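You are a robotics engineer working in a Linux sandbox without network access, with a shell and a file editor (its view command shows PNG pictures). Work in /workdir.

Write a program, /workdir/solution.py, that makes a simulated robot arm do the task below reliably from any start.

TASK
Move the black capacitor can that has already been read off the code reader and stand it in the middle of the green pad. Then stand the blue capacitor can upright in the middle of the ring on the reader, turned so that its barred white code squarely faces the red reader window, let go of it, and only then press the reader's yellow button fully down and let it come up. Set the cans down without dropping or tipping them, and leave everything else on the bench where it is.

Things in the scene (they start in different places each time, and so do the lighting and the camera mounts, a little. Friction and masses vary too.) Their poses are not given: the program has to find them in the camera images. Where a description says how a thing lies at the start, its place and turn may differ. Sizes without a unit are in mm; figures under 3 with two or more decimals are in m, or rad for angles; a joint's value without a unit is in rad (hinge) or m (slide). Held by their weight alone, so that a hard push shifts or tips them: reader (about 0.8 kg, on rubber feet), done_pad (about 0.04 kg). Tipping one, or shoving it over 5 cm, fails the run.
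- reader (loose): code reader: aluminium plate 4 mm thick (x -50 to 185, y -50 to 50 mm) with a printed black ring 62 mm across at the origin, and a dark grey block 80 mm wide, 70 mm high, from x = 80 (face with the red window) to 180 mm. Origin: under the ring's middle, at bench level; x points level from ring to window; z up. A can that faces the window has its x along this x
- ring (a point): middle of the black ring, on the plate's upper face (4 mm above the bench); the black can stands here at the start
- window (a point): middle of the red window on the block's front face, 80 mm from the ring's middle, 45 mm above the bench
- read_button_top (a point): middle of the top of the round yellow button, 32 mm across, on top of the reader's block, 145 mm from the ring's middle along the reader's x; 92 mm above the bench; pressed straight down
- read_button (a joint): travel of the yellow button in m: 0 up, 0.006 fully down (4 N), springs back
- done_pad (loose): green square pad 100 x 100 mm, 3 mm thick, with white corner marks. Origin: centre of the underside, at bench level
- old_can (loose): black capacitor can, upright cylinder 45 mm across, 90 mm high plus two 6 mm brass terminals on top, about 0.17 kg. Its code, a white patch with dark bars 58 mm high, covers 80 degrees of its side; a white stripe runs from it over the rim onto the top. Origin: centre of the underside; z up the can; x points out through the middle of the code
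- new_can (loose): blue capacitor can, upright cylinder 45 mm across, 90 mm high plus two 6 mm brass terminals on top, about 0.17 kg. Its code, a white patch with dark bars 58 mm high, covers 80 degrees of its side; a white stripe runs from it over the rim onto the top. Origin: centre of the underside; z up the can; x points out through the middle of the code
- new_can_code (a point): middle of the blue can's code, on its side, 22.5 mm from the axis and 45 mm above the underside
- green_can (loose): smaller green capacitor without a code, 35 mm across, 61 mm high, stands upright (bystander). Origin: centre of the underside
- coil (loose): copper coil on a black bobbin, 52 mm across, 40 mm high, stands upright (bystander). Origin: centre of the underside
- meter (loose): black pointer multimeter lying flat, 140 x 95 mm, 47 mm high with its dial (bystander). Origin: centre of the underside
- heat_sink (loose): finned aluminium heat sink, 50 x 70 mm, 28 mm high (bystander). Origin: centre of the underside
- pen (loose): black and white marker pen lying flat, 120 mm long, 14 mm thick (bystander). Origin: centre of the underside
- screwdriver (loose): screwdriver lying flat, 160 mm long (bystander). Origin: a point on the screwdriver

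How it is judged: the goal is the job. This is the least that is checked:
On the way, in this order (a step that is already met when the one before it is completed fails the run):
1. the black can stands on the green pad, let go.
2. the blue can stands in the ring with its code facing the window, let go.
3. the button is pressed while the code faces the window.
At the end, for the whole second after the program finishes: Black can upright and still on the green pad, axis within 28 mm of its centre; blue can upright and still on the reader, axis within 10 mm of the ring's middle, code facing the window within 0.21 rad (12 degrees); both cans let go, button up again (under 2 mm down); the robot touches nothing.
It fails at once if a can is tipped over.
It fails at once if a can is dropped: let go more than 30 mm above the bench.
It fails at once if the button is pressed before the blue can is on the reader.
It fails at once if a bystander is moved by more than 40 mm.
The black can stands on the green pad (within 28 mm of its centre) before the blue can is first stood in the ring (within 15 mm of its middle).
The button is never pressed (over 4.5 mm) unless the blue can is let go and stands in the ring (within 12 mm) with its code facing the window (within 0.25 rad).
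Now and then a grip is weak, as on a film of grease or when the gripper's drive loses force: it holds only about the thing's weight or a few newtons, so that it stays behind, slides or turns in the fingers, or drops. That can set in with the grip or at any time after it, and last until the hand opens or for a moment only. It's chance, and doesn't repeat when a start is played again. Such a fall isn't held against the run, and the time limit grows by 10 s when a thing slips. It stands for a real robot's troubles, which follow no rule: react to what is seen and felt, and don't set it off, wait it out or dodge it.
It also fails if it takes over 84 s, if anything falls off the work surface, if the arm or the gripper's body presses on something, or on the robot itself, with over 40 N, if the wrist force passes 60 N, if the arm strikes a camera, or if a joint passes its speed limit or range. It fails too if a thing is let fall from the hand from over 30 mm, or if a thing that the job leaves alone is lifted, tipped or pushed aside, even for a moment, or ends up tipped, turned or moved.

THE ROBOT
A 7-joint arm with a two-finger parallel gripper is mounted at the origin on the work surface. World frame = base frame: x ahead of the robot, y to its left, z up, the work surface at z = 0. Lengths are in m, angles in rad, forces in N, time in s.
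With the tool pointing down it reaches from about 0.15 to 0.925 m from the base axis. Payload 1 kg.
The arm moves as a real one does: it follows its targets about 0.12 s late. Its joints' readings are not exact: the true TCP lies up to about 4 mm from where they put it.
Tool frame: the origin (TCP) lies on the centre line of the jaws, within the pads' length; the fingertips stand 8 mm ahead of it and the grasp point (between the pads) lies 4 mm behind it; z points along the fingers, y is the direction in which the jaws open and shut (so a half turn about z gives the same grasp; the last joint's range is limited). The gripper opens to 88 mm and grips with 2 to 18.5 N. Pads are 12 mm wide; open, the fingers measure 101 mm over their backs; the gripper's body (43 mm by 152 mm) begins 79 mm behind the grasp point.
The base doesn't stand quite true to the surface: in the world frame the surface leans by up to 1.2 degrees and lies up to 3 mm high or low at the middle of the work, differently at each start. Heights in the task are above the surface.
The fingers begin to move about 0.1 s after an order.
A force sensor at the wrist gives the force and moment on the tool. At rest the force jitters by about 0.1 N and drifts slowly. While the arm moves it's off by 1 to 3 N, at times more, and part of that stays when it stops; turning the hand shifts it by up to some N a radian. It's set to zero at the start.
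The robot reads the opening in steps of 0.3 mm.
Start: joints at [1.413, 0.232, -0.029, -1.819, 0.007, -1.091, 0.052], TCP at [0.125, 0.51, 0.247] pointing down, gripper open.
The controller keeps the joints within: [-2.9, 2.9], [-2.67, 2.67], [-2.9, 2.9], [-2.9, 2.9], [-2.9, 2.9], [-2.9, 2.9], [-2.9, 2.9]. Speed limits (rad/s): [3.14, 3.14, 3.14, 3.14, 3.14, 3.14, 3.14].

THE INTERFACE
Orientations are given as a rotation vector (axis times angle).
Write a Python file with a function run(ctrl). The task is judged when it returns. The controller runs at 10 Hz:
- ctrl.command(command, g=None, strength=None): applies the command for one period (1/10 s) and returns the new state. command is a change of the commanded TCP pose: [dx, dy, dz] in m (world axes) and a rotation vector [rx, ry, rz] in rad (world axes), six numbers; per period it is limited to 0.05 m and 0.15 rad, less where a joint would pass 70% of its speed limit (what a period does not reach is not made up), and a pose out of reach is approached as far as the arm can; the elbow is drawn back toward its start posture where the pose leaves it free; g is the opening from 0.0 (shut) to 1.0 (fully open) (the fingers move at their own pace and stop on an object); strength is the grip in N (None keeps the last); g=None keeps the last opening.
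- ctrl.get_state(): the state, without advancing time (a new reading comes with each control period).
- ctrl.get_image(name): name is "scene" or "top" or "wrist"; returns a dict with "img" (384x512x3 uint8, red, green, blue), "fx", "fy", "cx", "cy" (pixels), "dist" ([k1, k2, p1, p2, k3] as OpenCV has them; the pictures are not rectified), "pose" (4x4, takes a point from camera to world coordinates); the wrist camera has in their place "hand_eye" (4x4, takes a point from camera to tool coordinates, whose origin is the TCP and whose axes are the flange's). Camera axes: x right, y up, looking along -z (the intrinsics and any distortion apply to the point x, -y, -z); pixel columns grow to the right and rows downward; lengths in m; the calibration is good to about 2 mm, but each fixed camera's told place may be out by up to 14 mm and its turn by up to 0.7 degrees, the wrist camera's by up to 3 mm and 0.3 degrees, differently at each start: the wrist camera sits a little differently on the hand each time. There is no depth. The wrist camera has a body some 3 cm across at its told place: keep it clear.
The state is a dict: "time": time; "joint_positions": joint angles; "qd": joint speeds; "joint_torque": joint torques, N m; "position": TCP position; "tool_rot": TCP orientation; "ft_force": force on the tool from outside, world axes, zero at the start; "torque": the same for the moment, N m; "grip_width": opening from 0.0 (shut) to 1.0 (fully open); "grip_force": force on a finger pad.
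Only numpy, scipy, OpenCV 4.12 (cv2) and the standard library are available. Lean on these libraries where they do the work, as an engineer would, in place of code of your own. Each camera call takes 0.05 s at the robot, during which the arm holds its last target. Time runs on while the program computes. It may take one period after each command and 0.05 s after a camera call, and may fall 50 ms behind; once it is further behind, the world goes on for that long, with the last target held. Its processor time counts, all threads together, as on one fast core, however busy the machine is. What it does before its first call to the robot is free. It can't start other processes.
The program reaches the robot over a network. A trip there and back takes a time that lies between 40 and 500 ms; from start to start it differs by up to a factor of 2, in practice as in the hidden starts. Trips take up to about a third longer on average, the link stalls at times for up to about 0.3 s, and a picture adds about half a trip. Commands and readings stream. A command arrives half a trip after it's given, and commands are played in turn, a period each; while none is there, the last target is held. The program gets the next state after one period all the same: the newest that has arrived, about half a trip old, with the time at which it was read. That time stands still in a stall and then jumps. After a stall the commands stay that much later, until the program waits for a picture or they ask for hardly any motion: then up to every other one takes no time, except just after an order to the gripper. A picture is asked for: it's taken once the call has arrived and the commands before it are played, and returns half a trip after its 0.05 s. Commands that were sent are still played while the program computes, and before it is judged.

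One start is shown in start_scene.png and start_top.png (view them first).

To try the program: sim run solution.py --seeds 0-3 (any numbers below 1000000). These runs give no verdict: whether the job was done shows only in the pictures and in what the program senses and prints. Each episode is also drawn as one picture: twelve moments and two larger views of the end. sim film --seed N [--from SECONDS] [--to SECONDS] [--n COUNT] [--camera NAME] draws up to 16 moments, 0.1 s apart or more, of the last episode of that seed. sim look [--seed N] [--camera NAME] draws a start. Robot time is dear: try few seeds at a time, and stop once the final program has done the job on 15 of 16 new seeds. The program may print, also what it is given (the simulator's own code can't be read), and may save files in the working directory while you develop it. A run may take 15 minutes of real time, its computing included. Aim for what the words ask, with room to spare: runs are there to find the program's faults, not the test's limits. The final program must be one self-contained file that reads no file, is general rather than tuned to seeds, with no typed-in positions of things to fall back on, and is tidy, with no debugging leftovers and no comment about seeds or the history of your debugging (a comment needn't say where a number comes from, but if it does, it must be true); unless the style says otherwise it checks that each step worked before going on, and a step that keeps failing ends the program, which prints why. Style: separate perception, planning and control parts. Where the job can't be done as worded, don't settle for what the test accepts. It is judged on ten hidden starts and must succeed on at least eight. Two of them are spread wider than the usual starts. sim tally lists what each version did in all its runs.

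View /workdir/start_scene.png

View /workdir/start_top.png

```bash
cd /workdir; ls -la; sim --help; sim run --help; sim look --help; sim film --help; nproc; python3 -V
```

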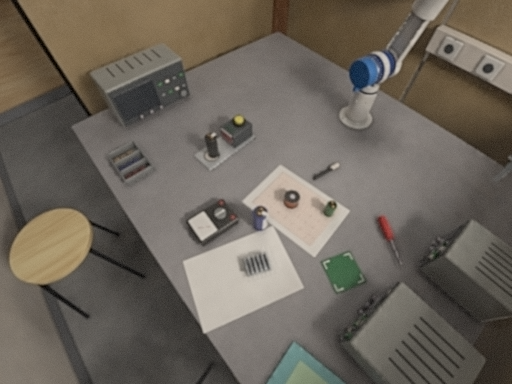

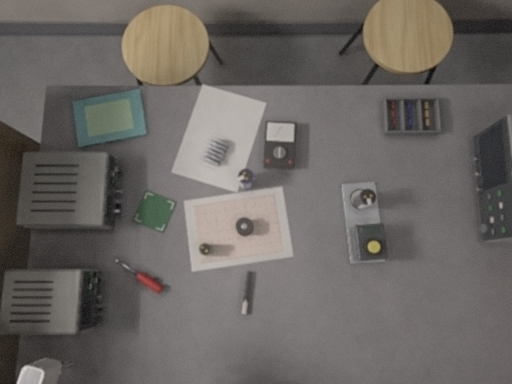

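```text
total 532
drwxr-xr-x  3 agent agent   4096 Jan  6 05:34 .
drwxr-xr-x 23 root  root    4096 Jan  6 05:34 ..
drwxr-xr-x  2 agent agent   4096 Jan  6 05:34 pics
-rw-r--r--  1 agent agent 281007 Jan  1  1970 start_scene.png
-rw-r--r--  1 agent agent 249472 Jan  1  1970 start_top.png
usage: sim [-h] {run,look,film,tally} ...

positional arguments:
  {run,look,film,tally}

options:
  -h, --help            show this help message and exit
usage: sim run [-h] [--seeds SEEDS] [--film] program

positional arguments:
  program

options:
  -h, --help     show this help message and exit
  --seeds SEEDS
  --film
usage: sim look [-h] [--seed SEED] [--camera CAMERA]

options:
  -h, --help       show this help message and exit
  --seed SEED
  --camera CAMERA
usage: sim film [-h] [--seed SEED] [--from START] [--to STOP] [--n N]
                [--camera CAMERA]

options:
  -h, --help       show this help message and exit
  --seed SEED
  --from START
  --to STOP
  --n N
  --camera CAMERA
4
Python 3.13.15
```

```bash
cd /workdir; for s in 1 2 3 4 5 6; do for c in top scene wrist; do sim look --seed $s --camera $c; done; done; ls pics; sim tally
```

```text
picture: /workdir/pics/look_1.png
picture: /workdir/pics/look_2.png
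picture: /workdir/pics/look_3.png
picture: /workdir/pics/look_4.png
picture: /workdir/pics/look_5.png
picture: /workdir/pics/look_6.png
picture: /workdir/pics/look_7.png
picture: /workdir/pics/look_8.png
picture: /workdir/pics/look_9.png
picture: /workdir/pics/look_10.png
picture: /workdir/pics/look_11.png
picture: /workdir/pics/look_12.png
picture: /workdir/pics/look_13.png
picture: /workdir/pics/look_14.png
picture: /workdir/pics/look_15.png
picture: /workdir/pics/look_16.png
picture: /workdir/pics/look_17.png
picture: /workdir/pics/look_18.png
look_1.png
look_10.png
look_11.png
look_12.png
look_13.png
look_14.png
look_15.png
look_16.png
look_17.png
look_18.png
look_2.png
look_3.png
look_4.png
look_5.png
look_6.png
look_7.png
look_8.png
look_9.png
no runs yet
```

```bash
cd /workdir; cat > mont.py <<'E'
import cv2,sys,numpy as np
def mont(ims,cols,out):
    h,w=ims[0].shape[:2]
    ims=[cv2.resize(i,(w,h)) for i in ims]
    while len(ims)%cols: ims.append(np.zeros_like(ims[0]))
    cv2.imwrite(out,np.vstack([np.hstack(ims[i:i+cols]) for i in range(0,len(ims),cols)]))
if __name__=='__main__':
    mont([cv2.imread(f) for f in sys.argv[3:]],int(sys.argv[2]),sys.argv[1])
E
python3 mont.py m1.png 3 pics/look_{1..9}.png;python3 mont.py m2.png 3 pics/look_{10..18}.png
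```

View /workdir/m1.png

View /workdir/m2.png

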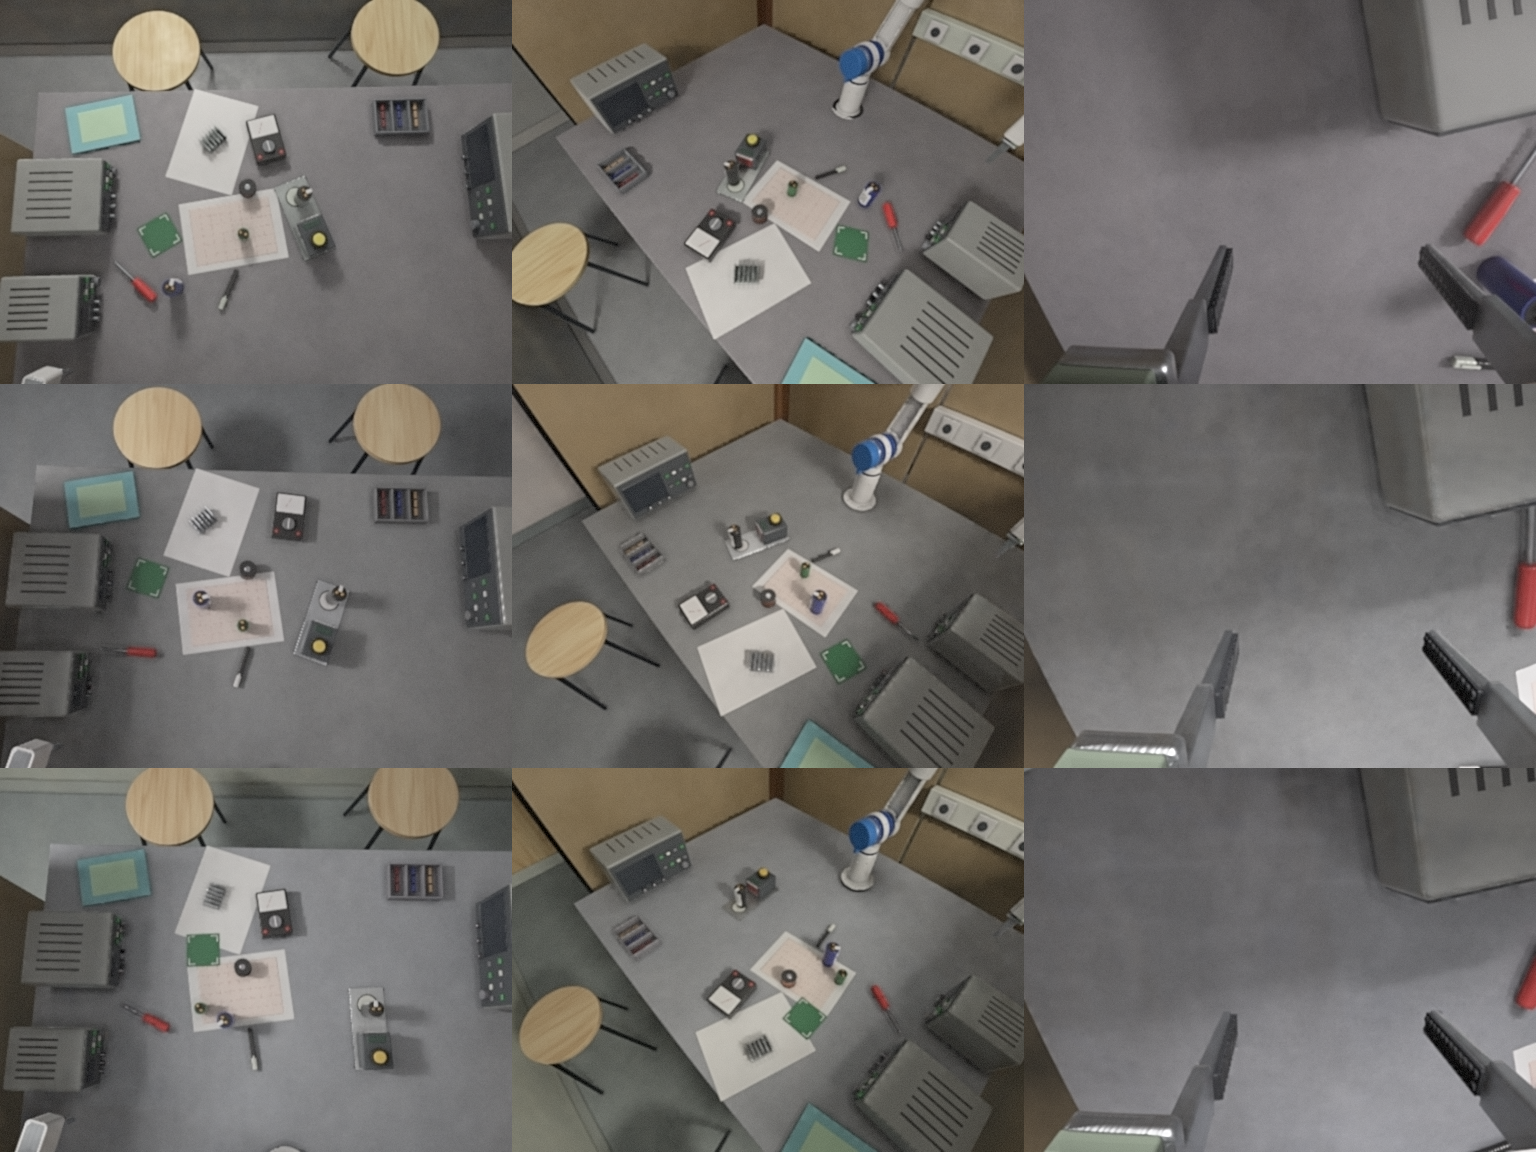

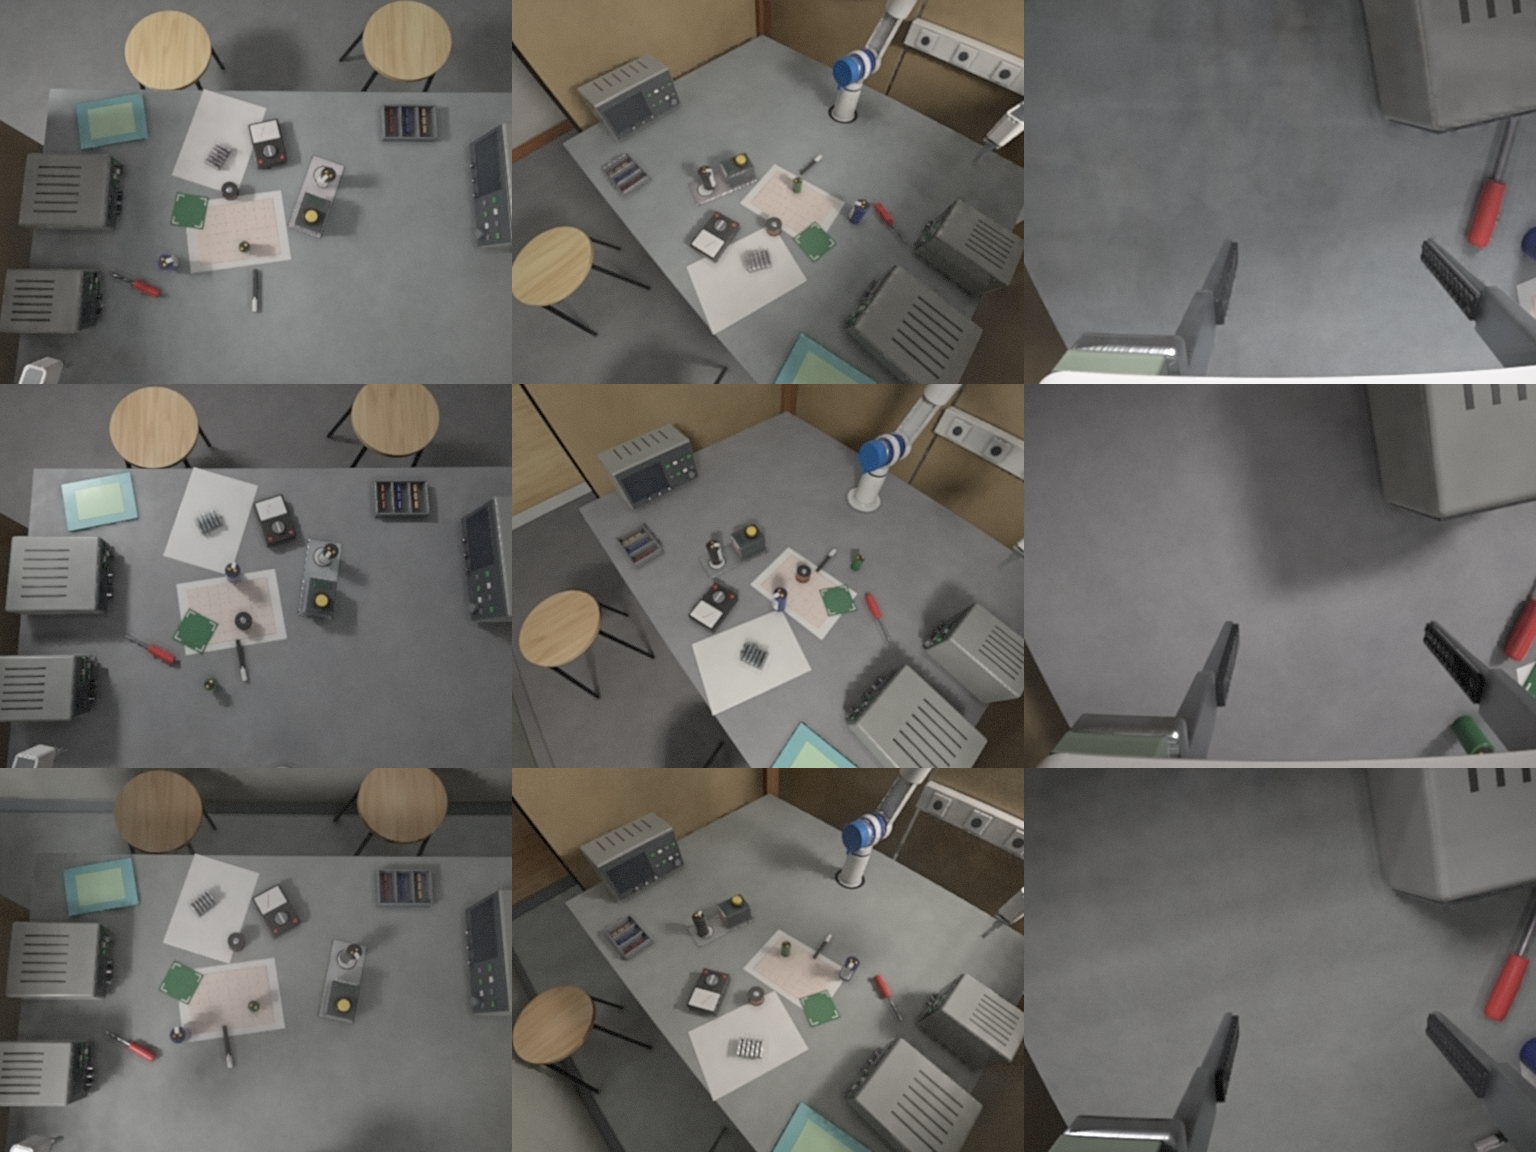

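```bash
cd /workdir; mkdir -p d; cat > probe.py <<'E'
import numpy as np, pickle, time, os
np.set_printoptions(precision=4,suppress=True)
def run(ctrl):
    s=ctrl.get_state(); print(s)
    out={'s':s}
    for n in ('top','scene','wrist'):
        im=ctrl.get_image(n); out[n]=im
        print(n,{k:v for k,v in im.items() if k!='img'}, ctrl.get_state()['time'])
    print(os.getcwd(), [a for a in dir(ctrl) if a[0]!='_'])
    pickle.dump(out,open('d/p0.pkl','wb'))
E
sim run probe.py --seeds 1
```

```text
seed 1: ran (1.77 s)
  peaks (forces smoothed over 0.04 s; joint_speed as a share of its limit): {'wrist_N': 0.01, 'joint_speed': 0.0}
  printed:
    {'time': 0.0, 'joint_positions': array([ 1.4135,  0.2322, -0.0286, -1.8203,  0.0076, -1.091 ,  0.0521]), 'qd': array([-0.0012, -0.    ,  0.0015,  0.0016,  0.0011,  0.0002,  0.0004]), 'joint_torque': array([ -0.2115, -10.7858,  -0.4436,   5.8704,  -0.2133,   0.0359,
             0.0272]), 'position': array([0.125 , 0.5094, 0.2458]), 'tool_rot': array([ 2.4713,  1.938 , -0.0023]), 'ft_force': array([0., 0., 0.]), 'torque': array([ 0.0049, -0.0112,  0.0033]), 'grip_force': 0.0, 'grip_width': 1.0014185201997277}
    top {'fx': 413.67840242884967, 'fy': 413.67840242884967, 'cx': 255.21169917718782, 'cy': 194.94915884998008, 'dist': array([0.0255, 0.    , 0.    , 0.    , 0.    ]), 'pose': array([[-0.0197,  0.9856, -0.1681,  0.386 ],
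           [-0.9998, -0.0208, -0.0048,  0.0835],
           [-0.0083,  0.168 ,  0.9858,  1.2267],
           [ 0.    ,  0.    ,  0.    ,  1.    ]])} 0.1167
    scene {'fx': 258.79212041994924, 'fy': 258.79212041994924, 'cx': 256.9869341574123, 'cy': 194.81083822683132, 'dist': array([-0.0443,  0.    ,  0.    ,  0.    ,  0.    ]), 'pose': array([[-0.6958, -0.6106,  0.3782,  0.8802],
           [ 0.718 , -0.6039,  0.3459,  0.3622],
           [ 0.0172,  0.5123,  0.8587,  0.7403],
           [ 0.    ,  0.    ,  0.    ,  1.    ]])} 0.2833
    wrist {'fx': 343.72852037539286, 'fy': 343.72852037539286, 'cx': 255.23837560645248, 'cy': 188.91527624357735, 'dist': array([-0.0881,  0.    ,  0.    ,  0.    ,  0.    ]), 'hand_eye': array([[-0.0014,  0.9602,  0.2792,  0.0757],
           [ 1.    ,  0.0009,  0.002 , -0.0239],
           [ 0.0017,  0.2792, -0.9602, -0.1397],
           [ 0.    ,  0.    ,  0.    ,  1.    ]])} 0.4333
    /workdir ['MotionError', 'command', 'get_image', 'get_state']
1 run
```

```bash
cd /workdir; cat > t0.py <<'E'
import pickle,numpy as np,cv2
d=pickle.load(open('d/p0.pkl','rb'))
def bp(im,uv,z):
    K=np.array([[im['fx'],0,im['cx']],[0,im['fy'],im['cy']],[0,0,1]])
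    n=cv2.undistortPoints(np.array([[uv]],float),K,im['dist'])[0,0]
    r=im['pose'][:3,:3]@[n[0],-n[1],-1];o=im['pose'][:3,3]
    return o+r*(z-o[2])/r[2]
t=d['top']
for n,uv,z in [('btn',(319,239),.092),('old',(306,193),.09),('pad',(159,234),0),('new',(172,286),.09),('box',(110,200),.1),('box2',(97,300),.1),('edge',(250,90),0),('osc',(470,200),.1),('tray',(375,135),0)]: print(n,bp(t,uv,z))
a=cv2.resize(t['img'][140:330,100:356,::-1],None,fx=5,fy=5,interpolation=cv2.INTER_CUBIC)
b=cv2.resize(d['scene']['img'][110:300,160:416,::-1],None,fx=5,fy=5,interpolation=cv2.INTER_CUBIC)
cv2.imwrite('m1.png',np.vstack([a,b]))
E
python3 t0.py
```

View /workdir/m1.png

```text
btn [ 0.45395667 -0.08250081  0.092     ]
old [ 0.58233035 -0.05253562  0.09      ]
pad [0.48388692 0.37666668 0.        ]
new [0.33656788 0.3173206  0.09      ]
box [0.57244458 0.48948698 0.1       ]
box2 [0.30534975 0.51260623 0.1       ]
edge [0.9296307  0.09923645 0.        ]
osc [ 0.5517625  -0.49633487  0.1       ]
tray [ 0.77395322 -0.28168913  0.        ]
```

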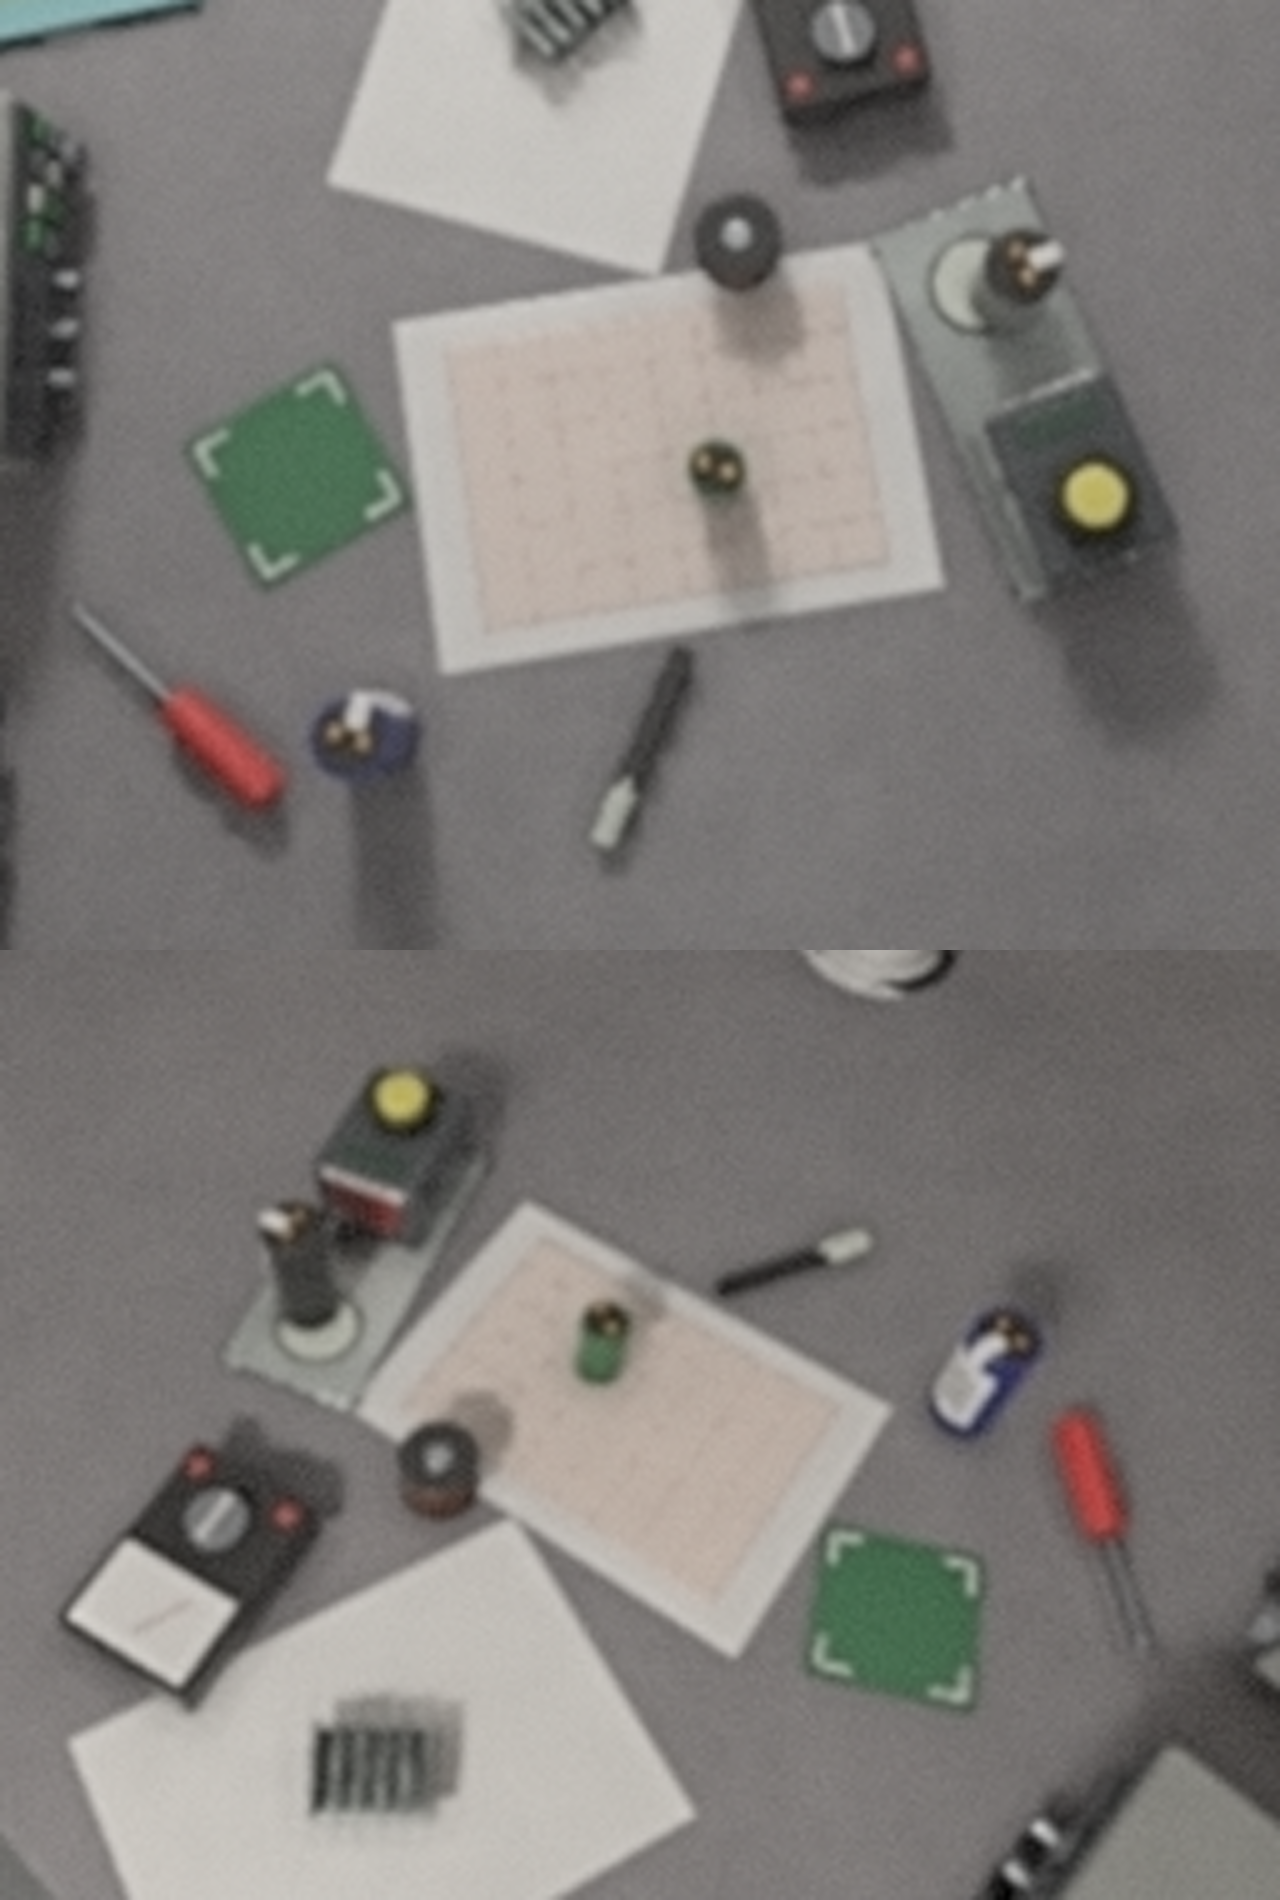

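```bash
cd /workdir; cat > probe.py <<'E'
import numpy as np, pickle
from scipy.spatial.transform import Rotation as Ro
np.set_printoptions(precision=4,suppress=True)
def down(yaw): return Ro.from_euler('z',yaw)*Ro.from_rotvec([np.pi,0,0])
def run(ctrl):
    s=ctrl.get_state(); P=[s['position'].copy(),Ro.from_rotvec(s['tool_rot'])]
    log=[];shots=[]
    def cmd(d,g=None):
        s=ctrl.command(d,g); log.append((s,P[0].copy(),P[1].as_rotvec())); return s
    def move(p,R,g=None):
        dp=np.array(p)-P[0]; dr=(R*P[1].inv()).as_rotvec()
        n=int(max(4,np.linalg.norm(dp)/0.022,np.linalg.norm(dr)/0.08))
        u=np.linspace(0,1,n+1); u=3*u**2-2*u**3
        for k in np.diff(u):
            P[0]=P[0]+k*dp; P[1]=Ro.from_rotvec(k*dr)*P[1]; cmd(np.r_[k*dp,k*dr],g)
        for i in range(6): s=cmd(np.zeros(6))
        print(s['time'],s['position']-P[0],(Ro.from_rotvec(s['tool_rot'])*P[1].inv()).as_rotvec(),s['joint_positions'],s['ft_force'])
    def shot(n):
        im=ctrl.get_image('wrist'); shots.append((n,im,ctrl.get_state()))
    move([.31,.30,.2],down(.7)); shot('newhi')
    move([.335,.315,.125],down(.7)); shot('newlo')
    move([.46,.36,.14],down(.7)); shot('pad')
    move([.52,-.06,.22],down(0)); shot('rhi')
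    move([.58,-.053,.13],down(0)); shot('old')
    move([.58,-.053,.13],down(1.5)); shot('old2')
    move([.455,-.082,.13],down(0),0.); shot('btn')
    pickle.dump((log,shots),open('d/p1.pkl','wb'))
E
sim run probe.py --seeds 1; cat > t1.py <<'E'
import pickle,cv2,mont
log,shots=pickle.load(open('d/p1.pkl','rb'))
mont.mont([cv2.resize(s[1]['img'][...,::-1],None,fx=1.5,fy=1.5,interpolation=cv2.INTER_CUBIC) for s in shots],2,'m1.png')
E
python3 t1.py
```

View /workdir/m1.png

```text
seed 1: ran (14.8 s)
  peaks (forces smoothed over 0.04 s; joint_speed as a share of its limit): {'wrist_N': 0.89, 'joint_speed': 0.35}
  printed:
    1.7667 [0.     0.0005 0.0001] [-0.0002 -0.0006  0.0003] [ 1.0727  0.1508 -0.2501 -2.0494  0.0451 -0.9463  0.0986] [-0.408  -0.0621  0.0653]
    2.925 [0.0001 0.0005 0.0006] [ 0.0009 -0.0012  0.0003] [ 0.9792  0.2983 -0.1821 -2.0705  0.0756 -0.7774  0.0508] [-0.6299 -0.0017  0.0539]
    4.3083 [-0.0003  0.0005  0.    ] [ 0.0001 -0.0003  0.0008] [ 0.7985  0.4575 -0.1055 -1.7759  0.0587 -0.9109 -0.033 ] [-0.3639 -0.1912 -0.0608]
    6.9917 [0.0007 0.0007 0.0008] [-0.0002 -0.0017  0.0006] [ 0.1596  0.294  -0.2585 -1.8209  0.0862 -1.0359 -0.1328] [-0.9688  0.2194 -0.0889]
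    8.1583 [0.0008 0.0005 0.0013] [-0.0002 -0.0031  0.    ] [ 0.0766  0.474  -0.1498 -1.7799  0.0878 -0.891  -0.112 ] [-0.8113  0.1755 -0.0205]
    10.7333 [0.     0.0005 0.0012] [ 0.0017 -0.001   0.0001] [-0.1526  0.4298  0.1485 -1.8297 -0.0774 -0.8867 -1.4687] [ 0.2158  0.1432 -0.0139]
    13.3167 [0.0002 0.0004 0.0007] [-0.0002 -0.0018 -0.0001] [ 0.057   0.2959 -0.1949 -2.0596  0.0796 -0.7912 -0.1854] [-0.9501  0.1604  0.1068]
seed 1 drawn, picture: /workdir/pics/film_2_1.png
1 run
```

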